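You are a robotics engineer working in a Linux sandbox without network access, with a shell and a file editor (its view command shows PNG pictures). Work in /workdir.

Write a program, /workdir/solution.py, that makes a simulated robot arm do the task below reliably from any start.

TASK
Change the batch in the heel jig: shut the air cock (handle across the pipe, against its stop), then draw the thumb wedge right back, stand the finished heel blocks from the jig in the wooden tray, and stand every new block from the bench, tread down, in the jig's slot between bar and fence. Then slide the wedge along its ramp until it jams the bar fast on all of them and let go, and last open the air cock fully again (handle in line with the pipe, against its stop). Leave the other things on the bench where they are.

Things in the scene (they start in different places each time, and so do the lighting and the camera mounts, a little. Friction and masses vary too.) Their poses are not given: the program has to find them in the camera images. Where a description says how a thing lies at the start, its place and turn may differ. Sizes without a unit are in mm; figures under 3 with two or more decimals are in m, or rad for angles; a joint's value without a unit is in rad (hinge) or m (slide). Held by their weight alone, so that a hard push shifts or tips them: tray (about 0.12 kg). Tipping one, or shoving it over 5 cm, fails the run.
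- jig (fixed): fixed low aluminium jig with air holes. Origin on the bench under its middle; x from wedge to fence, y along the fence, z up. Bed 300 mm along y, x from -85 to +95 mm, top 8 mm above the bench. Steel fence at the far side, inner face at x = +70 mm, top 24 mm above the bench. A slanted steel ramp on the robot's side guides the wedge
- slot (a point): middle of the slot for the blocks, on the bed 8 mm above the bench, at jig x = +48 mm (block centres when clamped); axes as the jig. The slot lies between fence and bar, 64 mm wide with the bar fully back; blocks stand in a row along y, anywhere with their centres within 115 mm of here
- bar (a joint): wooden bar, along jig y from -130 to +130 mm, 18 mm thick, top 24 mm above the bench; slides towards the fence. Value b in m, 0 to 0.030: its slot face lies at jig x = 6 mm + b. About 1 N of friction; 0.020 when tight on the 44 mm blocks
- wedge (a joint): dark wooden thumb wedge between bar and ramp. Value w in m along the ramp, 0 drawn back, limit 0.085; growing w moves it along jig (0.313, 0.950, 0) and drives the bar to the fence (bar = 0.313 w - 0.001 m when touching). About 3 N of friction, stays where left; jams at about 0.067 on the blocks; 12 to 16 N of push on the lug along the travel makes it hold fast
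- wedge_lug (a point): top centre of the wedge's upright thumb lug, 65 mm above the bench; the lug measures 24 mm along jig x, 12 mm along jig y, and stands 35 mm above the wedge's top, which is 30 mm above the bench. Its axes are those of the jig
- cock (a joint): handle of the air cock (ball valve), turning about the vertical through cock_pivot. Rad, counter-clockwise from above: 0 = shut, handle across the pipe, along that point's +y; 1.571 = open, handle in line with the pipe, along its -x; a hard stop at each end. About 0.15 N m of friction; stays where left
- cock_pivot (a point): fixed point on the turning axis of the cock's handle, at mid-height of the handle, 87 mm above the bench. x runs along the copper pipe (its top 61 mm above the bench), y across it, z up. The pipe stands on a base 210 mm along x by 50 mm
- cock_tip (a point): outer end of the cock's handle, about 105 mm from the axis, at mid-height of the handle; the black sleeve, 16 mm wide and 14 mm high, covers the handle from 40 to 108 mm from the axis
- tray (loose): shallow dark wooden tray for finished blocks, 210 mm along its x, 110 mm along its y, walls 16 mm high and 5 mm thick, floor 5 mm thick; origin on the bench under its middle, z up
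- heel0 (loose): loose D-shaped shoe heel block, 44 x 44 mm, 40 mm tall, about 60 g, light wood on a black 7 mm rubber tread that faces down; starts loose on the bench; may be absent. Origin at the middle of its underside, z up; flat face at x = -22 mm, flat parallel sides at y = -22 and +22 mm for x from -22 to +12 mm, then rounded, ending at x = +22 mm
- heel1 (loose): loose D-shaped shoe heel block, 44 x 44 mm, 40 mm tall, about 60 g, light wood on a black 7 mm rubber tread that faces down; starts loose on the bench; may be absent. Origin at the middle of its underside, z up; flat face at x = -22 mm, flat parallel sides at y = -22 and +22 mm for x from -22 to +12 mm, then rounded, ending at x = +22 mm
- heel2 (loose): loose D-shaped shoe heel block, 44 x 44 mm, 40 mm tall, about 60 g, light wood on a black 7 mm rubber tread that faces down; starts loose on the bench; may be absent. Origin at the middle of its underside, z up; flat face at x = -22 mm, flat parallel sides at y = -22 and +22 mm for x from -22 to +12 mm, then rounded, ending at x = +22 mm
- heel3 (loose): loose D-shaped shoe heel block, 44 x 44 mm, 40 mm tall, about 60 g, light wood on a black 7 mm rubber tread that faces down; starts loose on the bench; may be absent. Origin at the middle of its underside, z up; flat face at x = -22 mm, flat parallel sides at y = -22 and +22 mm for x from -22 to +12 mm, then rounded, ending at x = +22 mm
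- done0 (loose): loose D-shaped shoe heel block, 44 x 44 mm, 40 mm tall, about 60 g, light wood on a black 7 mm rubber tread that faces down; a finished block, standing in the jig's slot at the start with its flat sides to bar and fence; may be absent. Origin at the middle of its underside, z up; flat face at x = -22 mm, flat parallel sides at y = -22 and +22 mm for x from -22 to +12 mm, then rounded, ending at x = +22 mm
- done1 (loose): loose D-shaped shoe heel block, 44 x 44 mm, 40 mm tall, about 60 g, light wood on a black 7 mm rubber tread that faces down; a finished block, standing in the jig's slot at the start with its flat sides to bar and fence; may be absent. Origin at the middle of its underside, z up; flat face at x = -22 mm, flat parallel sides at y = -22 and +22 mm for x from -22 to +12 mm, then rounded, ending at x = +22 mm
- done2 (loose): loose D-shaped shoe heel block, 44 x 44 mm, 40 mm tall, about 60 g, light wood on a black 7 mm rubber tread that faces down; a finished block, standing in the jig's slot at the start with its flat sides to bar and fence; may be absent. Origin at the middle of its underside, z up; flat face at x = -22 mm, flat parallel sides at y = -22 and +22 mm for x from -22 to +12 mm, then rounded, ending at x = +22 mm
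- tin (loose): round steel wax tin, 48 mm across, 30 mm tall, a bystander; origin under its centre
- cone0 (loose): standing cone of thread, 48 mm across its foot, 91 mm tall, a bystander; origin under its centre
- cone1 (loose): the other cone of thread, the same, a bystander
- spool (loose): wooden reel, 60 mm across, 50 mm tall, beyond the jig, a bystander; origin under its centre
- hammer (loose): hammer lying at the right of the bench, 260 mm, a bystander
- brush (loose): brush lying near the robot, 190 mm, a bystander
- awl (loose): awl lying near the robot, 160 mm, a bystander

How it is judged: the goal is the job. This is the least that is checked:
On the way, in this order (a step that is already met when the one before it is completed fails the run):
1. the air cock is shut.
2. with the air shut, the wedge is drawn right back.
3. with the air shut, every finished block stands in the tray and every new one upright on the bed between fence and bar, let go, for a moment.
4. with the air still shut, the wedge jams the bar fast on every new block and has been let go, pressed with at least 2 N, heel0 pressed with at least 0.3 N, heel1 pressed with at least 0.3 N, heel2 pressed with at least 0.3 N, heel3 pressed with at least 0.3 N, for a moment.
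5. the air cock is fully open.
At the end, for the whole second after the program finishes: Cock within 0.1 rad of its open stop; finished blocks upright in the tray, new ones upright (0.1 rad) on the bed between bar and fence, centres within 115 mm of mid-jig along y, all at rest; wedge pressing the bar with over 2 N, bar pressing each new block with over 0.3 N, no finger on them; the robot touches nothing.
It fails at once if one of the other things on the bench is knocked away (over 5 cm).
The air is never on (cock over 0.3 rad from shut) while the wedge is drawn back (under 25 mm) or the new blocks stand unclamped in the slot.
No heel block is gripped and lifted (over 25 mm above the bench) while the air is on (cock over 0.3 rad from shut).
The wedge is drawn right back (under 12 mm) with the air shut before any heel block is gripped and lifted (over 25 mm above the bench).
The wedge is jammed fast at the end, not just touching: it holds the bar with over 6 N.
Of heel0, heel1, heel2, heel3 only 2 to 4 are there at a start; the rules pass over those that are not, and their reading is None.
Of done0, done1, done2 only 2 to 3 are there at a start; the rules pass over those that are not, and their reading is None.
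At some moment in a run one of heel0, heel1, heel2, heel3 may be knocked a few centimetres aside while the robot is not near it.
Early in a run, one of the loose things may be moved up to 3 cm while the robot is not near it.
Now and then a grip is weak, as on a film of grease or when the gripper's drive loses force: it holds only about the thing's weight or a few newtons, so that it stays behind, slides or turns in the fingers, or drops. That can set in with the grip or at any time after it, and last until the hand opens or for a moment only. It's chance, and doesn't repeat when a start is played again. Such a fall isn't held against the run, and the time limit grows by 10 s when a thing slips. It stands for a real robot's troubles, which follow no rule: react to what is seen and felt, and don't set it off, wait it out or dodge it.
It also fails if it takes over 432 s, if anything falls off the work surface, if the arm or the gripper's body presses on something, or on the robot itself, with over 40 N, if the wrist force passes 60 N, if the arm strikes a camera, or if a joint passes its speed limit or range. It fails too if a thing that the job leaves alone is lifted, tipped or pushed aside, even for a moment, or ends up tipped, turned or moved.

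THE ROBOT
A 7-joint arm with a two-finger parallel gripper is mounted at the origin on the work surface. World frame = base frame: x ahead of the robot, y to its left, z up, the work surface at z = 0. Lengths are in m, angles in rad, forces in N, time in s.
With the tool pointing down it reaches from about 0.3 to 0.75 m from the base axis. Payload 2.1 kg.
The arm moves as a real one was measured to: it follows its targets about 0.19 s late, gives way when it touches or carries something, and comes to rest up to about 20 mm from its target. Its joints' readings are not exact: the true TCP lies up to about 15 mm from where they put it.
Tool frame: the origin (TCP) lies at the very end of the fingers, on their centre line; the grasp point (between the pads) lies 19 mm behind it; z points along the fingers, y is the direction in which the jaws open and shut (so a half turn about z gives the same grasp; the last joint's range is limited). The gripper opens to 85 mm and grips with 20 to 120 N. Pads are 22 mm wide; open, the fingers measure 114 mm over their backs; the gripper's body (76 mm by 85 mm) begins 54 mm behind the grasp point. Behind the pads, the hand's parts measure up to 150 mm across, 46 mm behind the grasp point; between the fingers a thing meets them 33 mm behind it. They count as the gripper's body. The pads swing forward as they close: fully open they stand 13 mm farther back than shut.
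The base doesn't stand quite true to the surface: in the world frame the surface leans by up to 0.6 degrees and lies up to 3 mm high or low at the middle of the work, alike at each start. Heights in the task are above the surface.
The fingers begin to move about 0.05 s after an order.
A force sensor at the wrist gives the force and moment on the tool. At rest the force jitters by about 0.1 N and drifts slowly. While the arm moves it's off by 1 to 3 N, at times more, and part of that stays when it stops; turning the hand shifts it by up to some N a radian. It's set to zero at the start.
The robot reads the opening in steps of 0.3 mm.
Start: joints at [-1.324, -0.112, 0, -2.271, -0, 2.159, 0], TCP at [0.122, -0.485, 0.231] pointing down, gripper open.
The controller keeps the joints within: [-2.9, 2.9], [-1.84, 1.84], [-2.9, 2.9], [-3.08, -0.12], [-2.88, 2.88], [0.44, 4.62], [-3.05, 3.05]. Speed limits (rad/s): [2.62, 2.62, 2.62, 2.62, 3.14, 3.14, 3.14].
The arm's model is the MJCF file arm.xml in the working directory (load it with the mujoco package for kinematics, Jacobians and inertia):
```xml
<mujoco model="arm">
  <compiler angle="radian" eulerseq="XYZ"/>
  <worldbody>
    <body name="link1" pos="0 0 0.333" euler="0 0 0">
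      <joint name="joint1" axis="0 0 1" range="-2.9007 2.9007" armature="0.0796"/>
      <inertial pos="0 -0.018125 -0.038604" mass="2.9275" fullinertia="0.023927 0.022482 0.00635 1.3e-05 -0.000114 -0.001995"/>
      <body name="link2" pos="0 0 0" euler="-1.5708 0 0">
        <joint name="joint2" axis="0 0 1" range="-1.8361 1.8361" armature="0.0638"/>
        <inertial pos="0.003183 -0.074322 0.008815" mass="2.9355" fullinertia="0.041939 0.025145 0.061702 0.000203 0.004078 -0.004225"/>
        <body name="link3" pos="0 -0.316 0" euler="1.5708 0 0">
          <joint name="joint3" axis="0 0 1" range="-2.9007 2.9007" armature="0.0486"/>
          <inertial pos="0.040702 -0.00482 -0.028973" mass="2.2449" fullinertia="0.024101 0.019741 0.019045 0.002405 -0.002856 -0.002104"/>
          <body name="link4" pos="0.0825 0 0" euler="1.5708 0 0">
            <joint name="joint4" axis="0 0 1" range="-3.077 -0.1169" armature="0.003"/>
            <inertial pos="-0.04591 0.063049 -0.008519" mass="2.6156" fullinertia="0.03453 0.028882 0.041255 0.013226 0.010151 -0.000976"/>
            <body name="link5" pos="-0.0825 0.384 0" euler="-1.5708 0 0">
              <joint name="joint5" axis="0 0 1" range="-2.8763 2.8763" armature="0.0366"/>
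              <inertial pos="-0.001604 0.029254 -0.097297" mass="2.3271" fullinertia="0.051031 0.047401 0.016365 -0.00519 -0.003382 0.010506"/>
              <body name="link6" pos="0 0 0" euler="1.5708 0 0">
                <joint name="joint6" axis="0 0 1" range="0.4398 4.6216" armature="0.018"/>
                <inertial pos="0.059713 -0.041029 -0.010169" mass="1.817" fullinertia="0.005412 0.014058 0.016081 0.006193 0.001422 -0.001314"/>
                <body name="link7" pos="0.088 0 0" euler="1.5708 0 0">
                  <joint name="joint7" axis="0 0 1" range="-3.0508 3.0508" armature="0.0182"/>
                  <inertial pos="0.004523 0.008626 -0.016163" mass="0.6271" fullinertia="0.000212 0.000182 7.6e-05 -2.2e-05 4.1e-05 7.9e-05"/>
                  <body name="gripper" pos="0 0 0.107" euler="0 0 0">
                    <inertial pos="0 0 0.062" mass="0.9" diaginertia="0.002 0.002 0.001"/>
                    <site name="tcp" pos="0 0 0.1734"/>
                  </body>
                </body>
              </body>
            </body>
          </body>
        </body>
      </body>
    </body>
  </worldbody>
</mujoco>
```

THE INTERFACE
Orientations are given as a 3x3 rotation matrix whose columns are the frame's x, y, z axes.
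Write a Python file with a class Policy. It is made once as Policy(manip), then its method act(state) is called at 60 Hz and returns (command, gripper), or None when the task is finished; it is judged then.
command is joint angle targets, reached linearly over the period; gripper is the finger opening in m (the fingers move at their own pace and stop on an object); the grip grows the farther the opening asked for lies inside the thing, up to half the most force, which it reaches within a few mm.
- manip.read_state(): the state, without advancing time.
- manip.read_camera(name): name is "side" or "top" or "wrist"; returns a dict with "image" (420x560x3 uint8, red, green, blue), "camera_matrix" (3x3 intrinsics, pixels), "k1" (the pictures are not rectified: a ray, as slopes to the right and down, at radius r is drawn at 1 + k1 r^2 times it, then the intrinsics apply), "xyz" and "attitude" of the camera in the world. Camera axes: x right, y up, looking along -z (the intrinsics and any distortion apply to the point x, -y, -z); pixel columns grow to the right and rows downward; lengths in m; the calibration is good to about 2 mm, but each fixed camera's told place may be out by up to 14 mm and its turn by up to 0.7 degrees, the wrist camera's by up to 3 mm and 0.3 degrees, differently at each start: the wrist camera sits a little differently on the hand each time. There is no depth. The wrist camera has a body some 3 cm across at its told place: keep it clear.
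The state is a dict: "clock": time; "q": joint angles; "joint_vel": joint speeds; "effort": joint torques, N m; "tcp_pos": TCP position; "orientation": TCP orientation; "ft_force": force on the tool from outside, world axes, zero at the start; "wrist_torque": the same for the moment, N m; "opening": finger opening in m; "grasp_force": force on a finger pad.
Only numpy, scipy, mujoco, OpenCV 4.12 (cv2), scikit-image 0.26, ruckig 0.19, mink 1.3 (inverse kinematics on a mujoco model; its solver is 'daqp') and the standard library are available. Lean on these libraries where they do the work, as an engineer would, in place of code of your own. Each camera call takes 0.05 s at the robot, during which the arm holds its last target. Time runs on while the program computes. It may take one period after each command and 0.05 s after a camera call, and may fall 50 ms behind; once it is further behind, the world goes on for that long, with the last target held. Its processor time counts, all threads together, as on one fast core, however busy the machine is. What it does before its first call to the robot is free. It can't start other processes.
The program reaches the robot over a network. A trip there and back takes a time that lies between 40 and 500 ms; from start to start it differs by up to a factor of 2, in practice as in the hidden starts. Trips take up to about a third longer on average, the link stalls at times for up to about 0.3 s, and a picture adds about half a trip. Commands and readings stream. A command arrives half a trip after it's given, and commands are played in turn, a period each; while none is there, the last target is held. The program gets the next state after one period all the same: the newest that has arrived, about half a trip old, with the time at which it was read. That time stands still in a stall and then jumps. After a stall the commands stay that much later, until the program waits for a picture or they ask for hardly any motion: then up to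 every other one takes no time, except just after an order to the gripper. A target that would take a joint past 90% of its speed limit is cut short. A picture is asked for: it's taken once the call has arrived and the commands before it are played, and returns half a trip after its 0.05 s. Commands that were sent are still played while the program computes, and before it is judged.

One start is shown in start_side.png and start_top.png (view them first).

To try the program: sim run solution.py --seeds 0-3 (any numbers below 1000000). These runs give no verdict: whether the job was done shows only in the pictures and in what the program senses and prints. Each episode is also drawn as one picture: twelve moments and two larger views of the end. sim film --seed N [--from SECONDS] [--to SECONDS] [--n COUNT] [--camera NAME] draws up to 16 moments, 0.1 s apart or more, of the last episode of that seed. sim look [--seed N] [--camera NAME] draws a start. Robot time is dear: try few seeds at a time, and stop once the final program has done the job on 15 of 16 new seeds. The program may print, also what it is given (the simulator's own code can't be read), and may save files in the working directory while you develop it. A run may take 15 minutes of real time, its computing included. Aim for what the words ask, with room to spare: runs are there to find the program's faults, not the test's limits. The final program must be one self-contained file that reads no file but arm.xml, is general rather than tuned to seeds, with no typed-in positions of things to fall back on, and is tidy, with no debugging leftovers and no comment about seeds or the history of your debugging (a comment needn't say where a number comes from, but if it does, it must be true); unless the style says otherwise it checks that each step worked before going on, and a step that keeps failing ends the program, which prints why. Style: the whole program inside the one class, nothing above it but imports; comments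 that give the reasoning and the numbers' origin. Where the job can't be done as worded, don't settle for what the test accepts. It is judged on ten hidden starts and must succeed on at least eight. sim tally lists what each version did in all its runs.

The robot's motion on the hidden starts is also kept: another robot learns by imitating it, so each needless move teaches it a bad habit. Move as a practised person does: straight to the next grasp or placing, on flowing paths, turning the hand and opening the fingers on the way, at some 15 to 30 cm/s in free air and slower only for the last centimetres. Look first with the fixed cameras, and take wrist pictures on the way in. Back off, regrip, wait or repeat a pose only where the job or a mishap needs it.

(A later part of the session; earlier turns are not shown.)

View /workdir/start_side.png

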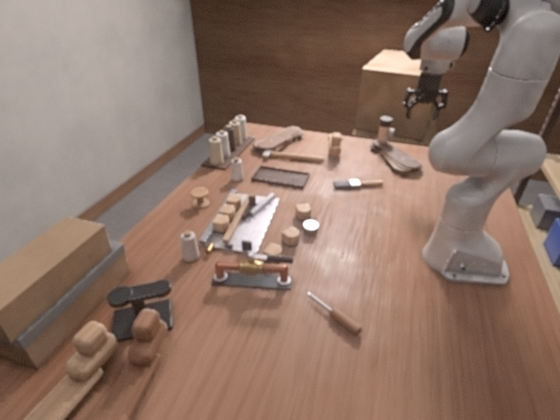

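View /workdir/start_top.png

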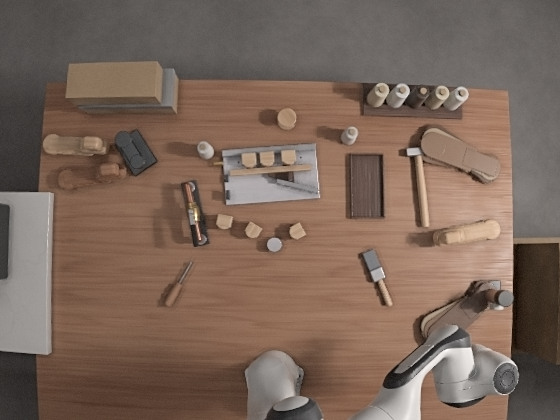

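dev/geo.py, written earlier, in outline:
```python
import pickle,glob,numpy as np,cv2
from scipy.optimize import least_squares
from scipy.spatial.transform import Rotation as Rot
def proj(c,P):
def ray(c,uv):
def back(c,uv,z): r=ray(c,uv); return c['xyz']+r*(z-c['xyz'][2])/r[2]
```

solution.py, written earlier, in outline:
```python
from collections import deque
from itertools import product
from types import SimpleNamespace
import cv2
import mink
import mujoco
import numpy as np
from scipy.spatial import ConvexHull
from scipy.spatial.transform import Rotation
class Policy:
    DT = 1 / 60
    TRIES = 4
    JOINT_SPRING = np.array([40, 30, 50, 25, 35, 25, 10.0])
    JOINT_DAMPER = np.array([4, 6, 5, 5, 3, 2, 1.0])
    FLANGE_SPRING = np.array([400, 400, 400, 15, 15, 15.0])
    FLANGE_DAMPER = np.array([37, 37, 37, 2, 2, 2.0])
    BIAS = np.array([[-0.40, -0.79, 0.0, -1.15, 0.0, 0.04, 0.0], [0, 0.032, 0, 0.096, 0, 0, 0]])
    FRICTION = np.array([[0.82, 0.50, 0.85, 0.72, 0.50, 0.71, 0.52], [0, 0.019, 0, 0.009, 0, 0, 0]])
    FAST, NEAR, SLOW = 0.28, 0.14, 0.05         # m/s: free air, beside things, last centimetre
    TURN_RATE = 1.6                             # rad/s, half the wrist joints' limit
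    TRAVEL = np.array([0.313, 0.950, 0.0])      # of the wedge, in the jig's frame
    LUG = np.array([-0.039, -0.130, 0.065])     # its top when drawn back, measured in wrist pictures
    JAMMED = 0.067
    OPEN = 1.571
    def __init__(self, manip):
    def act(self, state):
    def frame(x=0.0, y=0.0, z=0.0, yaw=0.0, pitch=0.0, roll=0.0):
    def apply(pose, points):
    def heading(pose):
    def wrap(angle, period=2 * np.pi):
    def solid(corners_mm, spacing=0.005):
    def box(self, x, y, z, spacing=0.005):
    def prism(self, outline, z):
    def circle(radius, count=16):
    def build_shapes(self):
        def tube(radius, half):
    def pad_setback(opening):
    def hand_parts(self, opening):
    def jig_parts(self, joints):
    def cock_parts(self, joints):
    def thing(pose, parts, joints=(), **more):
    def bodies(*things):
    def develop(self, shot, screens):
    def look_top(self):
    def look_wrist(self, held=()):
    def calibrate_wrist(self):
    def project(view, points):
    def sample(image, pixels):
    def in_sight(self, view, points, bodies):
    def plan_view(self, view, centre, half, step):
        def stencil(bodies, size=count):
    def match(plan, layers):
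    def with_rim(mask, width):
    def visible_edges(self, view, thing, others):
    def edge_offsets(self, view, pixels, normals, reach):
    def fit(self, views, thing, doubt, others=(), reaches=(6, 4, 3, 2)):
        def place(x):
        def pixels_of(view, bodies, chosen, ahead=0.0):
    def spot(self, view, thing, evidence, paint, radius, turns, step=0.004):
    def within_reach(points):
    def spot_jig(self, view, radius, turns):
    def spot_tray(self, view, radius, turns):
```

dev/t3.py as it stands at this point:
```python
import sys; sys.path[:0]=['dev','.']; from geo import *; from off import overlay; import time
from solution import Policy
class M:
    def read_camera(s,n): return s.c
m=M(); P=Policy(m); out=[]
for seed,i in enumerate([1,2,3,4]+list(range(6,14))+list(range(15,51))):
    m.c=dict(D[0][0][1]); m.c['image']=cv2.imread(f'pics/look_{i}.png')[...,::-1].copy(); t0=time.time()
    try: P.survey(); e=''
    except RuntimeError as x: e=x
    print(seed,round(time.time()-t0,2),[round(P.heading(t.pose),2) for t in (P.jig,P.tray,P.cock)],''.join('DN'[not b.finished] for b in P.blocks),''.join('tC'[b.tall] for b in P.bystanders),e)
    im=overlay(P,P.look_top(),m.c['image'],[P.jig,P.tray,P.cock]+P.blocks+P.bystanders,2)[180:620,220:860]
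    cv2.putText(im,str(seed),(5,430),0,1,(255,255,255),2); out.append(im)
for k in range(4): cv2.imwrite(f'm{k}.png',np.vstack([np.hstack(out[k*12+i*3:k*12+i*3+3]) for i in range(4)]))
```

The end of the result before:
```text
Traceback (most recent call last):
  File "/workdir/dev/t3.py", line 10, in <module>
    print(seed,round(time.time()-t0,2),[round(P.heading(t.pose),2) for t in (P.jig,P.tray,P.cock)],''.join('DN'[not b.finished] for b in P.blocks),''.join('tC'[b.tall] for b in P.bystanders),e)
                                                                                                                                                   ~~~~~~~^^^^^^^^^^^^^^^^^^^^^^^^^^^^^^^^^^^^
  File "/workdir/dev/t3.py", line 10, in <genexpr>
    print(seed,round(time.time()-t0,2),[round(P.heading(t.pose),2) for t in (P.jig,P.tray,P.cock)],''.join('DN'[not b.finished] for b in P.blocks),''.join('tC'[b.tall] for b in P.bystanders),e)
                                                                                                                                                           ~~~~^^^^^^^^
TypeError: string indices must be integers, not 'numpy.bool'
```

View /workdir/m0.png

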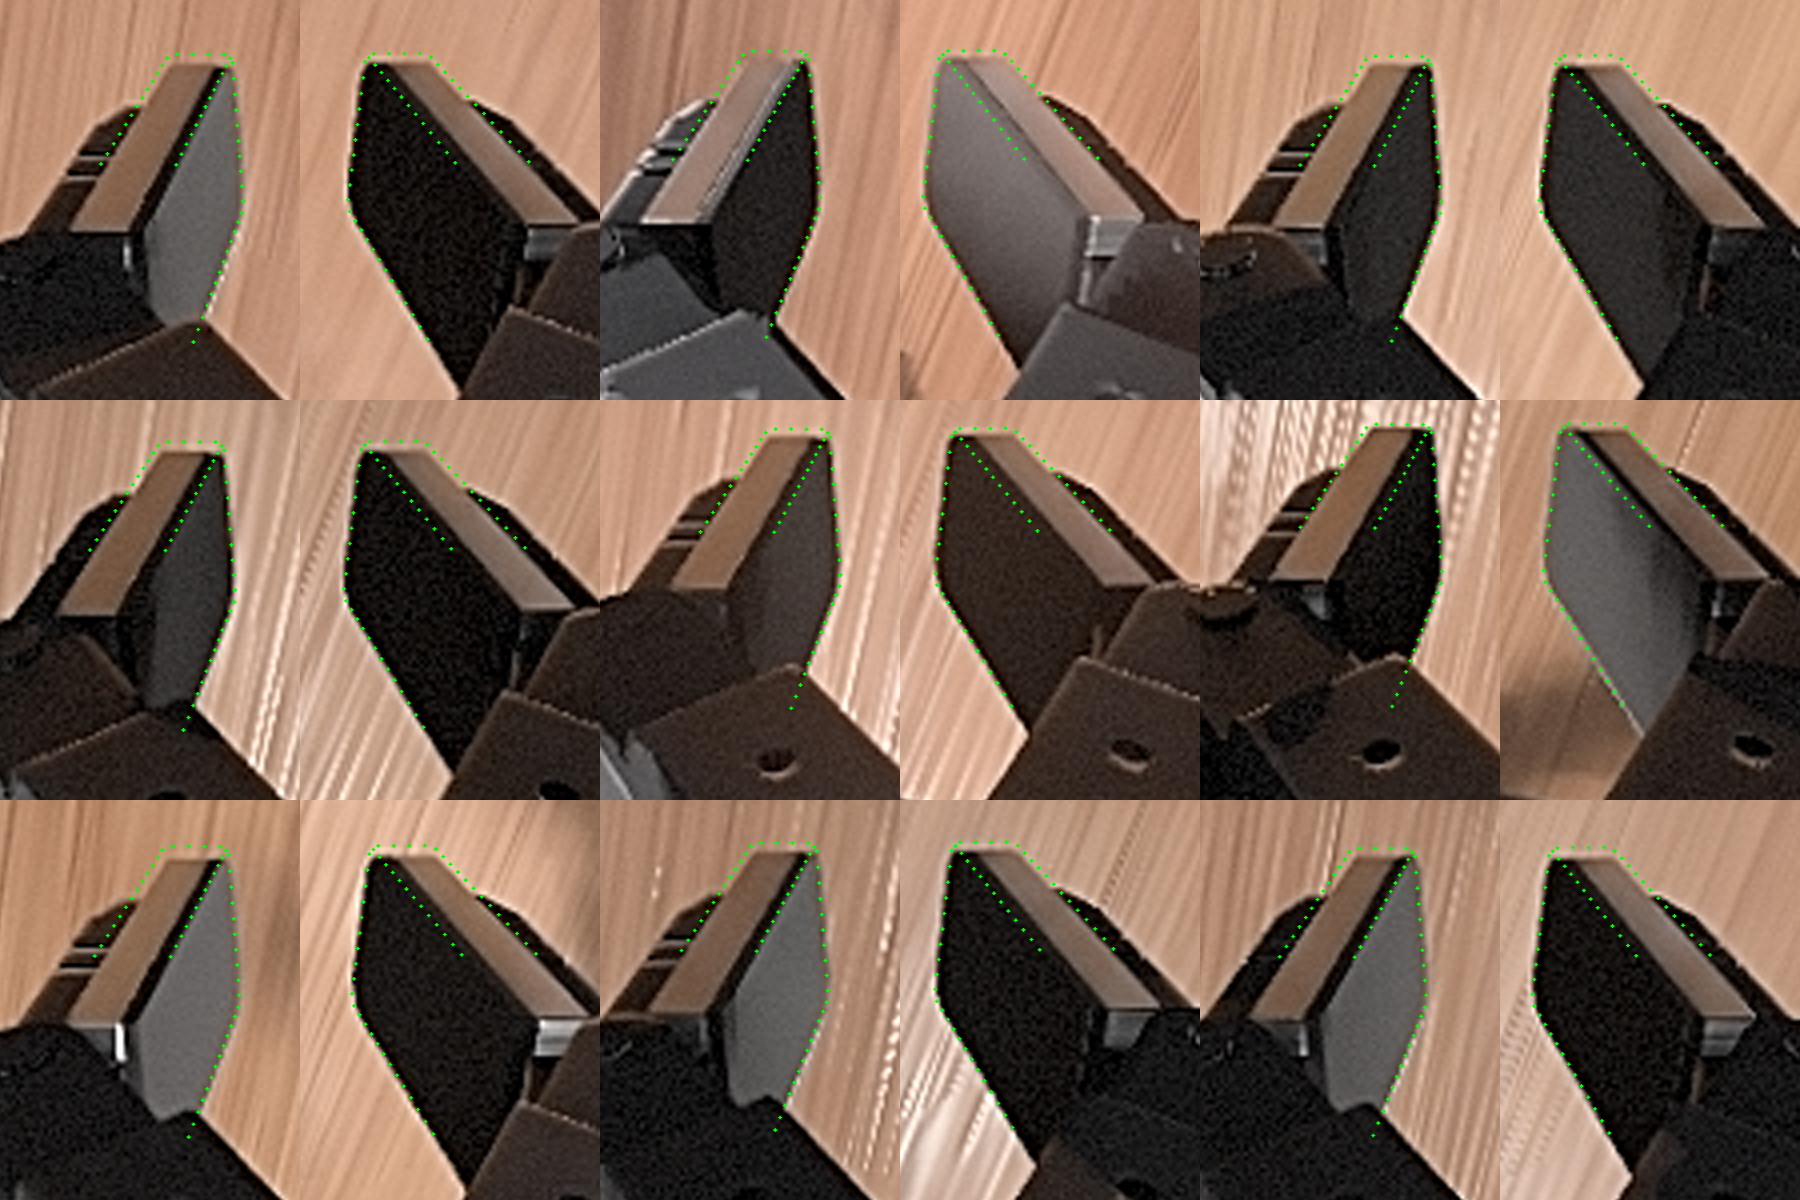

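```bash
cd /workdir; sed -i "s/'tC'\[b.tall\]/'tC'[int(b.tall)]/" dev/t3.py; python dev/t3.py
```

View /workdir/m0.png

```text
0 0.32 [np.float64(-0.19), np.float64(-0.32), np.float64(0.21)] DDNNNN tCCtt 
1 0.32 [np.float64(0.17), np.float64(0.02), np.float64(-0.05)] DDDNNNN tCCtt 
2 0.31 [np.float64(-0.19), np.float64(-0.2), np.float64(-0.33)] DDNNNN tCtt 
3 0.32 [np.float64(0.01), np.float64(-0.07), np.float64(0.03)] DDDNNNN tCttC 
4 0.33 [np.float64(-0.18), np.float64(0.05), np.float64(-0.17)] DDNNNN tCttC 
5 0.33 [np.float64(-0.09), np.float64(-0.12), np.float64(-0.47)] DDDNNNN tCttC 
6 0.27 [np.float64(-0.07), np.float64(0.17), np.float64(-0.22)] DDDN ttt saw 3 finished and 1 new blocks
7 0.34 [np.float64(-0.13), np.float64(0.03), np.float64(0.09)] DDDNNNN tCCtt 
8 0.3 [np.float64(0.07), np.float64(-0.17), np.float64(0.14)] DDDNNNN tttC 
9 0.27 [np.float64(0.1), np.float64(-0.2), np.float64(0.22)] DDDNN tCttC 
10 0.3 [np.float64(-0.18), np.float64(-0.12), np.float64(0.29)] DDNNNN tttC 
11 0.3 [np.float64(-0.18), np.float64(-0.01), np.float64(-0.31)] DDNNN tCttC 
12 0.31 [np.float64(-0.14), np.float64(-0.0), np.float64(-0.04)] DDDNNNN tCtt 
13 0.29 [np.float64(-0.08), np.float64(-0.09), np.float64(0.07)] DDNNNN ttt 
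14 0.3 [np.float64(0.09), np.float64(-0.23), np.float64(-0.04)] DDNNNN tCCt 
15 0.31 [np.float64(-0.18), np.float64(0.14), np.float64(0.04)] DDDNNNN tCtt 
16 0.31 [np.float64(-0.03), np.float64(0.67), np.float64(0.44)] DDNNNN ttC 
17 0.31 [np.float64(-0.08), np.float64(-0.1), np.float64(-0.09)] DDNNNN tCtt 
18 0.31 [np.float64(-0.2), np.float64(0.09), np.float64(-0.12)] DDNNNN tCttC 
19 0.31 [np.float64(-0.18), np.float64(0.0), np.float64(-0.03)] DDDNNN tCttC 
20 0.32 [np.float64(-0.02), np.float64(-0.12), np.float64(-0.22)] DDNNNN tCtt 
21 0.3 [np.float64(-0.13), np.float64(0.1), np.float64(-0.2)] DDNNNN tttC 
22 0.3 [np.float64(0.05), np.float64(1.34), np.float64(-0.05)] DDDNNNN tCtt 
23 0.3 [np.float64(-0.19), np.float64(0.02), np.float64(-0.03)] DDDNNNN tttC 
24 0.31 [np.float64(-0.04), np.float64(-0.09), np.float64(-0.3)] DDDNNNN tCtC 
25 0.29 [np.float64(-0.02), np.float64(0.22), np.float64(0.47)] DDDNNN tttC 
26 0.3 [np.float64(0.02), np.float64(-0.11), np.float64(-0.19)] DDDNNNN tCttC 
27 0.32 [np.float64(-0.1), np.float64(-0.2), np.float64(-0.17)] DDDNNNN tCttC 
28 0.34 [np.float64(0.12), np.float64(-0.22), np.float64(0.1)] DDDNNNN tCtCt 
29 0.25 [np.float64(-0.08), np.float64(-0.0), np.float64(-0.01)] DDDN ttCt saw 3 finished and 1 new blocks
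30 0.33 [np.float64(0.05), np.float64(-0.16), np.float64(-0.13)] DDNNNN tCCtt 
31 0.34 [np.float64(-0.03), np.float64(-0.01), np.float64(0.18)] DDNNNN tCCtt 
32 0.32 [np.float64(-0.06), np.float64(0.04), np.float64(0.06)] DDDNNNN tCttC 
33 0.31 [np.float64(-0.12), np.float64(0.18), np.float64(0.17)] DDNNNN tCtt 
34 0.17 [np.float64(0.02), np.float64(0.06), np.float64(-0.22)] DDNNNN tCtt the top camera doesn't show the air cock
35 0.3 [np.float64(0.16), np.float64(-0.16), np.float64(0.2)] DDDNNN tttC 
36 0.29 [np.float64(-0.07), np.float64(0.2), np.float64(0.2)] DDNNNN ttt 
37 0.3 [np.float64(0.08), np.float64(0.1), np.float64(-0.12)] DDNNNN tCttC 
38 0.3 [np.float64(0.02), np.float64(-0.08), np.float64(-0.15)] DDNNNN tCttC 
39 0.3 [np.float64(-0.07), np.float64(0.05), np.float64(-0.32)] DDDNNNN tttC 
40 0.31 [np.float64(-0.16), np.float64(-0.19), np.float64(-3.09)] DDNNNN ttCt 
41 0.18 [np.float64(0.1), np.float64(0.09), np.float64(0.21)] DDNNNN ttCt the top camera doesn't show the air cock
42 0.33 [np.float64(-0.2), np.float64(1.41), np.float64(-0.1)] DDDNNNN tCCtt 
43 0.3 [np.float64(0.09), np.float64(-0.32), np.float64(-0.32)] DDNNNN tCtt 
44 0.31 [np.float64(0.2), np.float64(0.11), np.float64(0.19)] DDDNNNN tCtCt 
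45 0.32 [np.float64(0.1), np.float64(0.31), np.float64(0.7)] DDNNNN tCttC 
46 0.3 [np.float64(0.03), np.float64(0.02), np.float64(0.08)] DDNNNN tCtt 
47 0.29 [np.float64(-0.13), np.float64(0.2), np.float64(0.21)] DDDNNNN ttt
```

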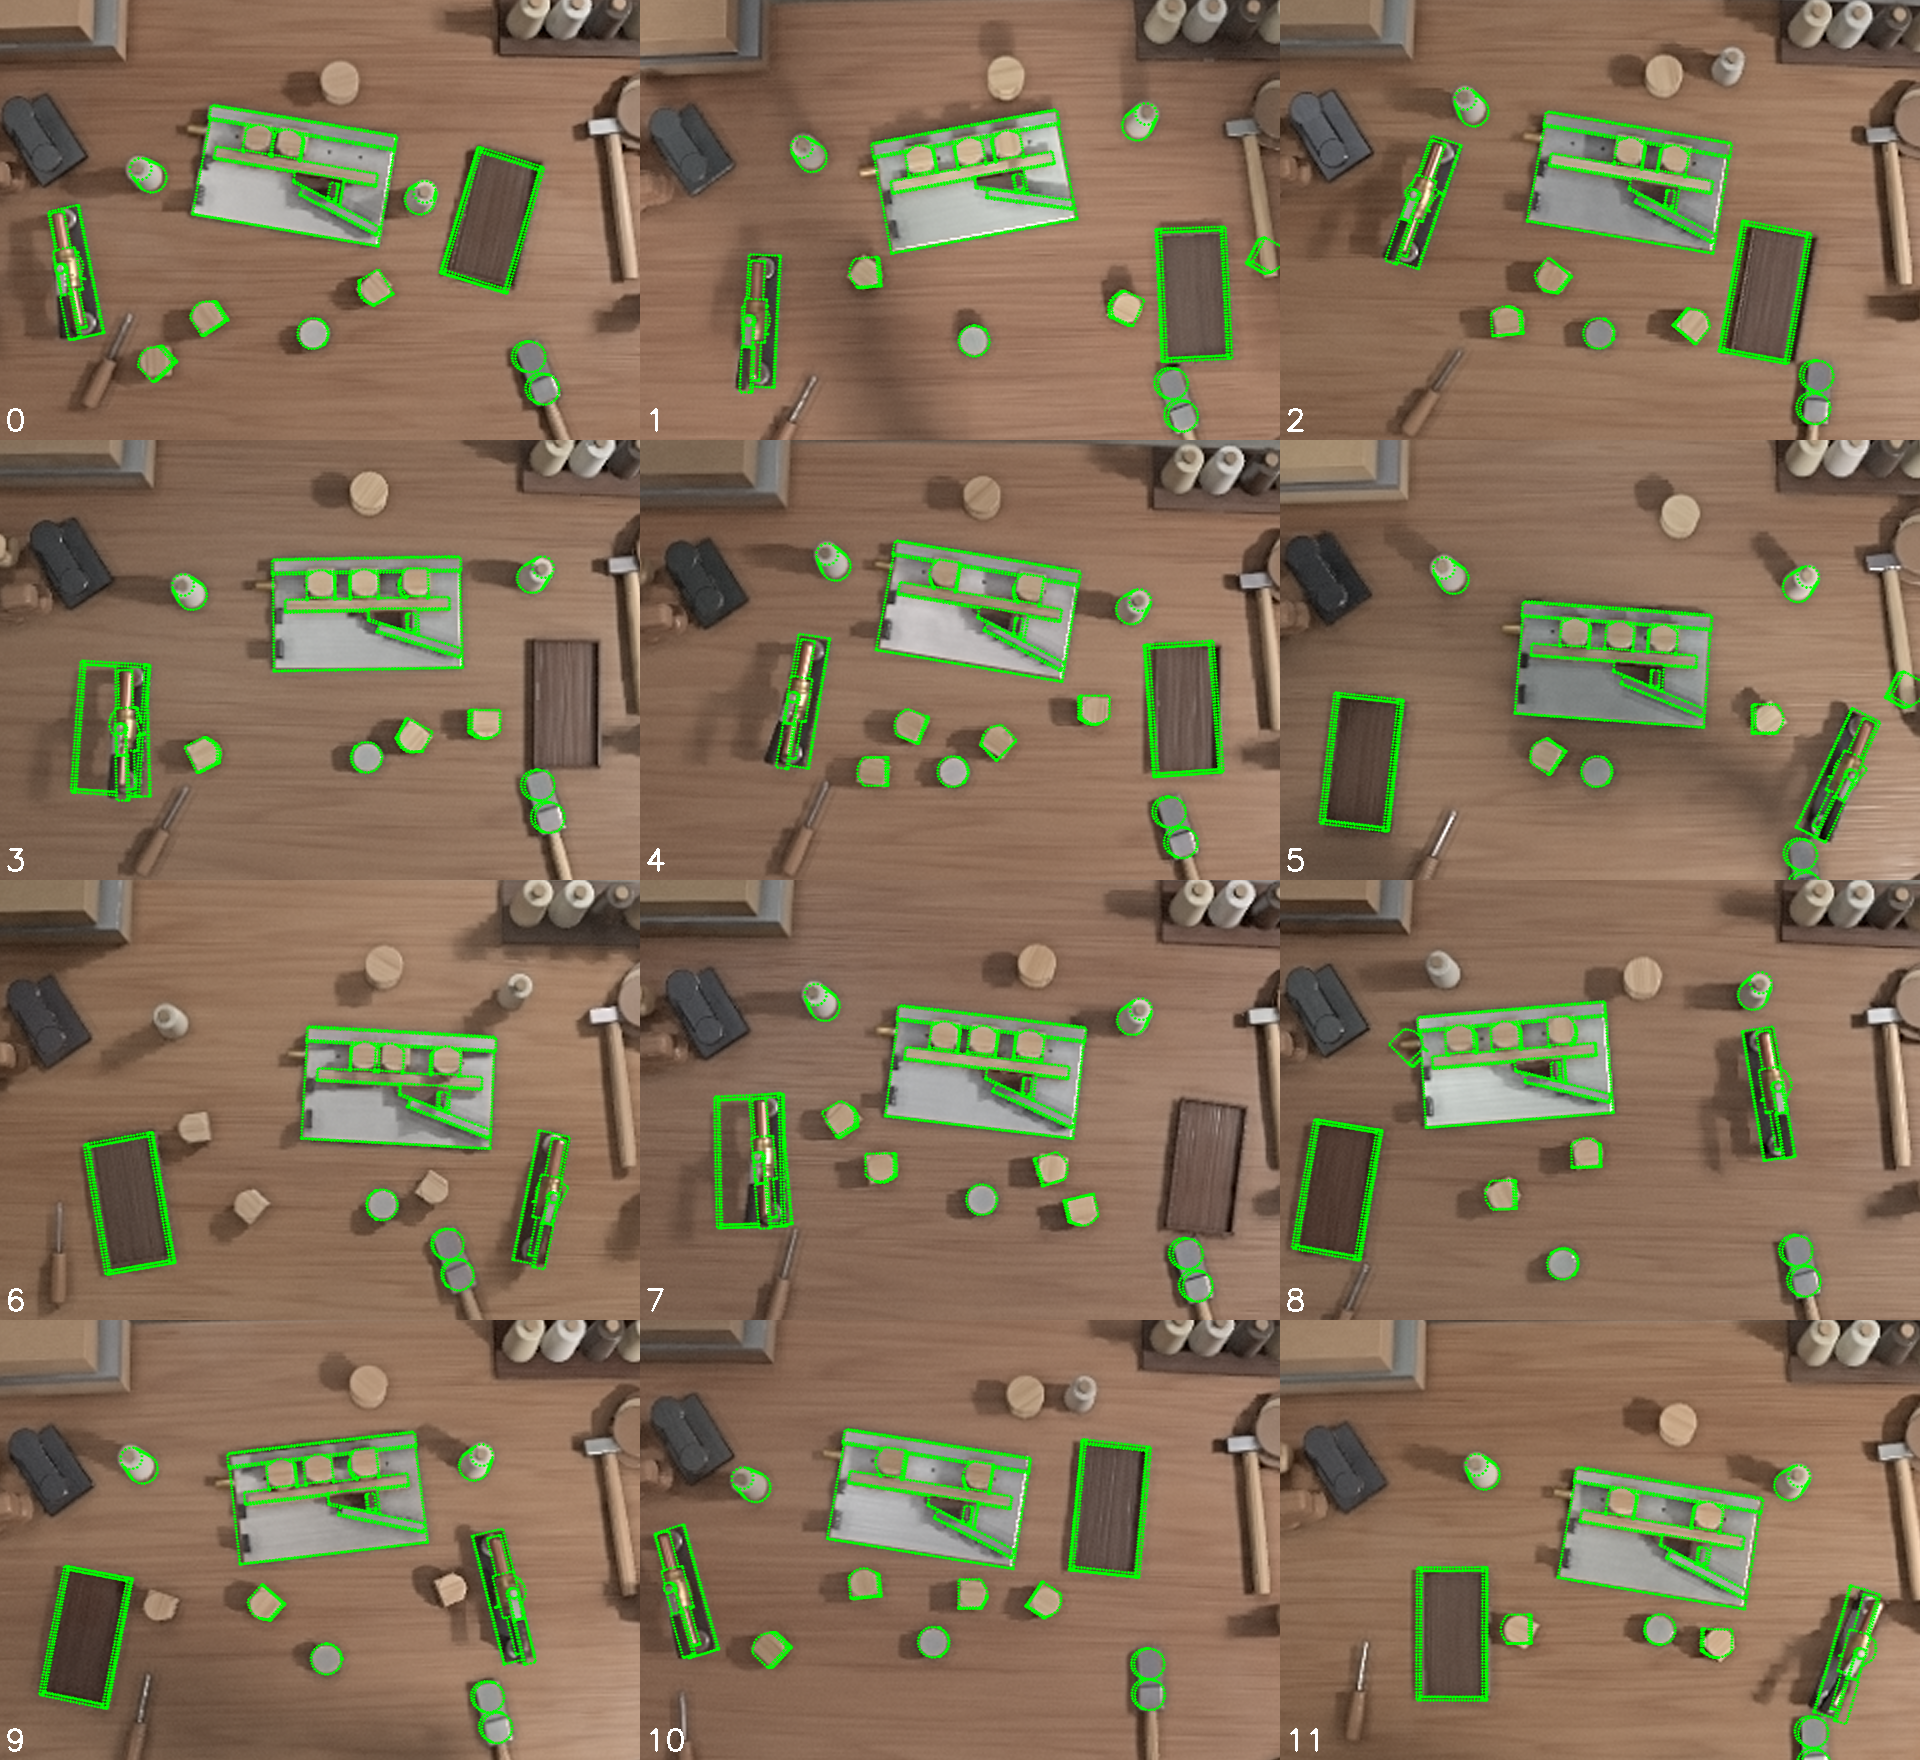

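```bash
cd /workdir; cat > dev/t4.py <<'EOF'
import sys; sys.path[:0]=['dev','.']; from geo import *; from solution import Policy
P=Policy(None); rows=[]; idx=[1,2,3,4]+list(range(6,14))+list(range(15,51))
for seed in [6,9,29,37,46,7,40]:
    c=dict(D[0][0][1]); c['image']=cv2.imread(f'pics/look_{idx[seed]}.png')[...,::-1].copy(); v=P.develop(c,[])
    im=cv2.GaussianBlur(np.float32(c['image']),(0,0),.7)+12; L=np.log(im); w=L[...,0]-L[...,2]; w=w/np.median(w[100:300,100:450])
    g=lambda a:cv2.cvtColor(np.uint8(np.clip(a,0,255)),cv2.COLOR_GRAY2BGR)
    rows.append(np.hstack([cv2.resize(x[90:320,100:480],None,fx=1.25,fy=1.25) for x in (c['image'][...,::-1],g(100+v.yellow*1200),g(w*180),g(128+v.light*200))]))
cv2.imwrite('m0.png',np.vstack(rows))
EOF
python dev/t4.py
```

View /workdir/m0.png

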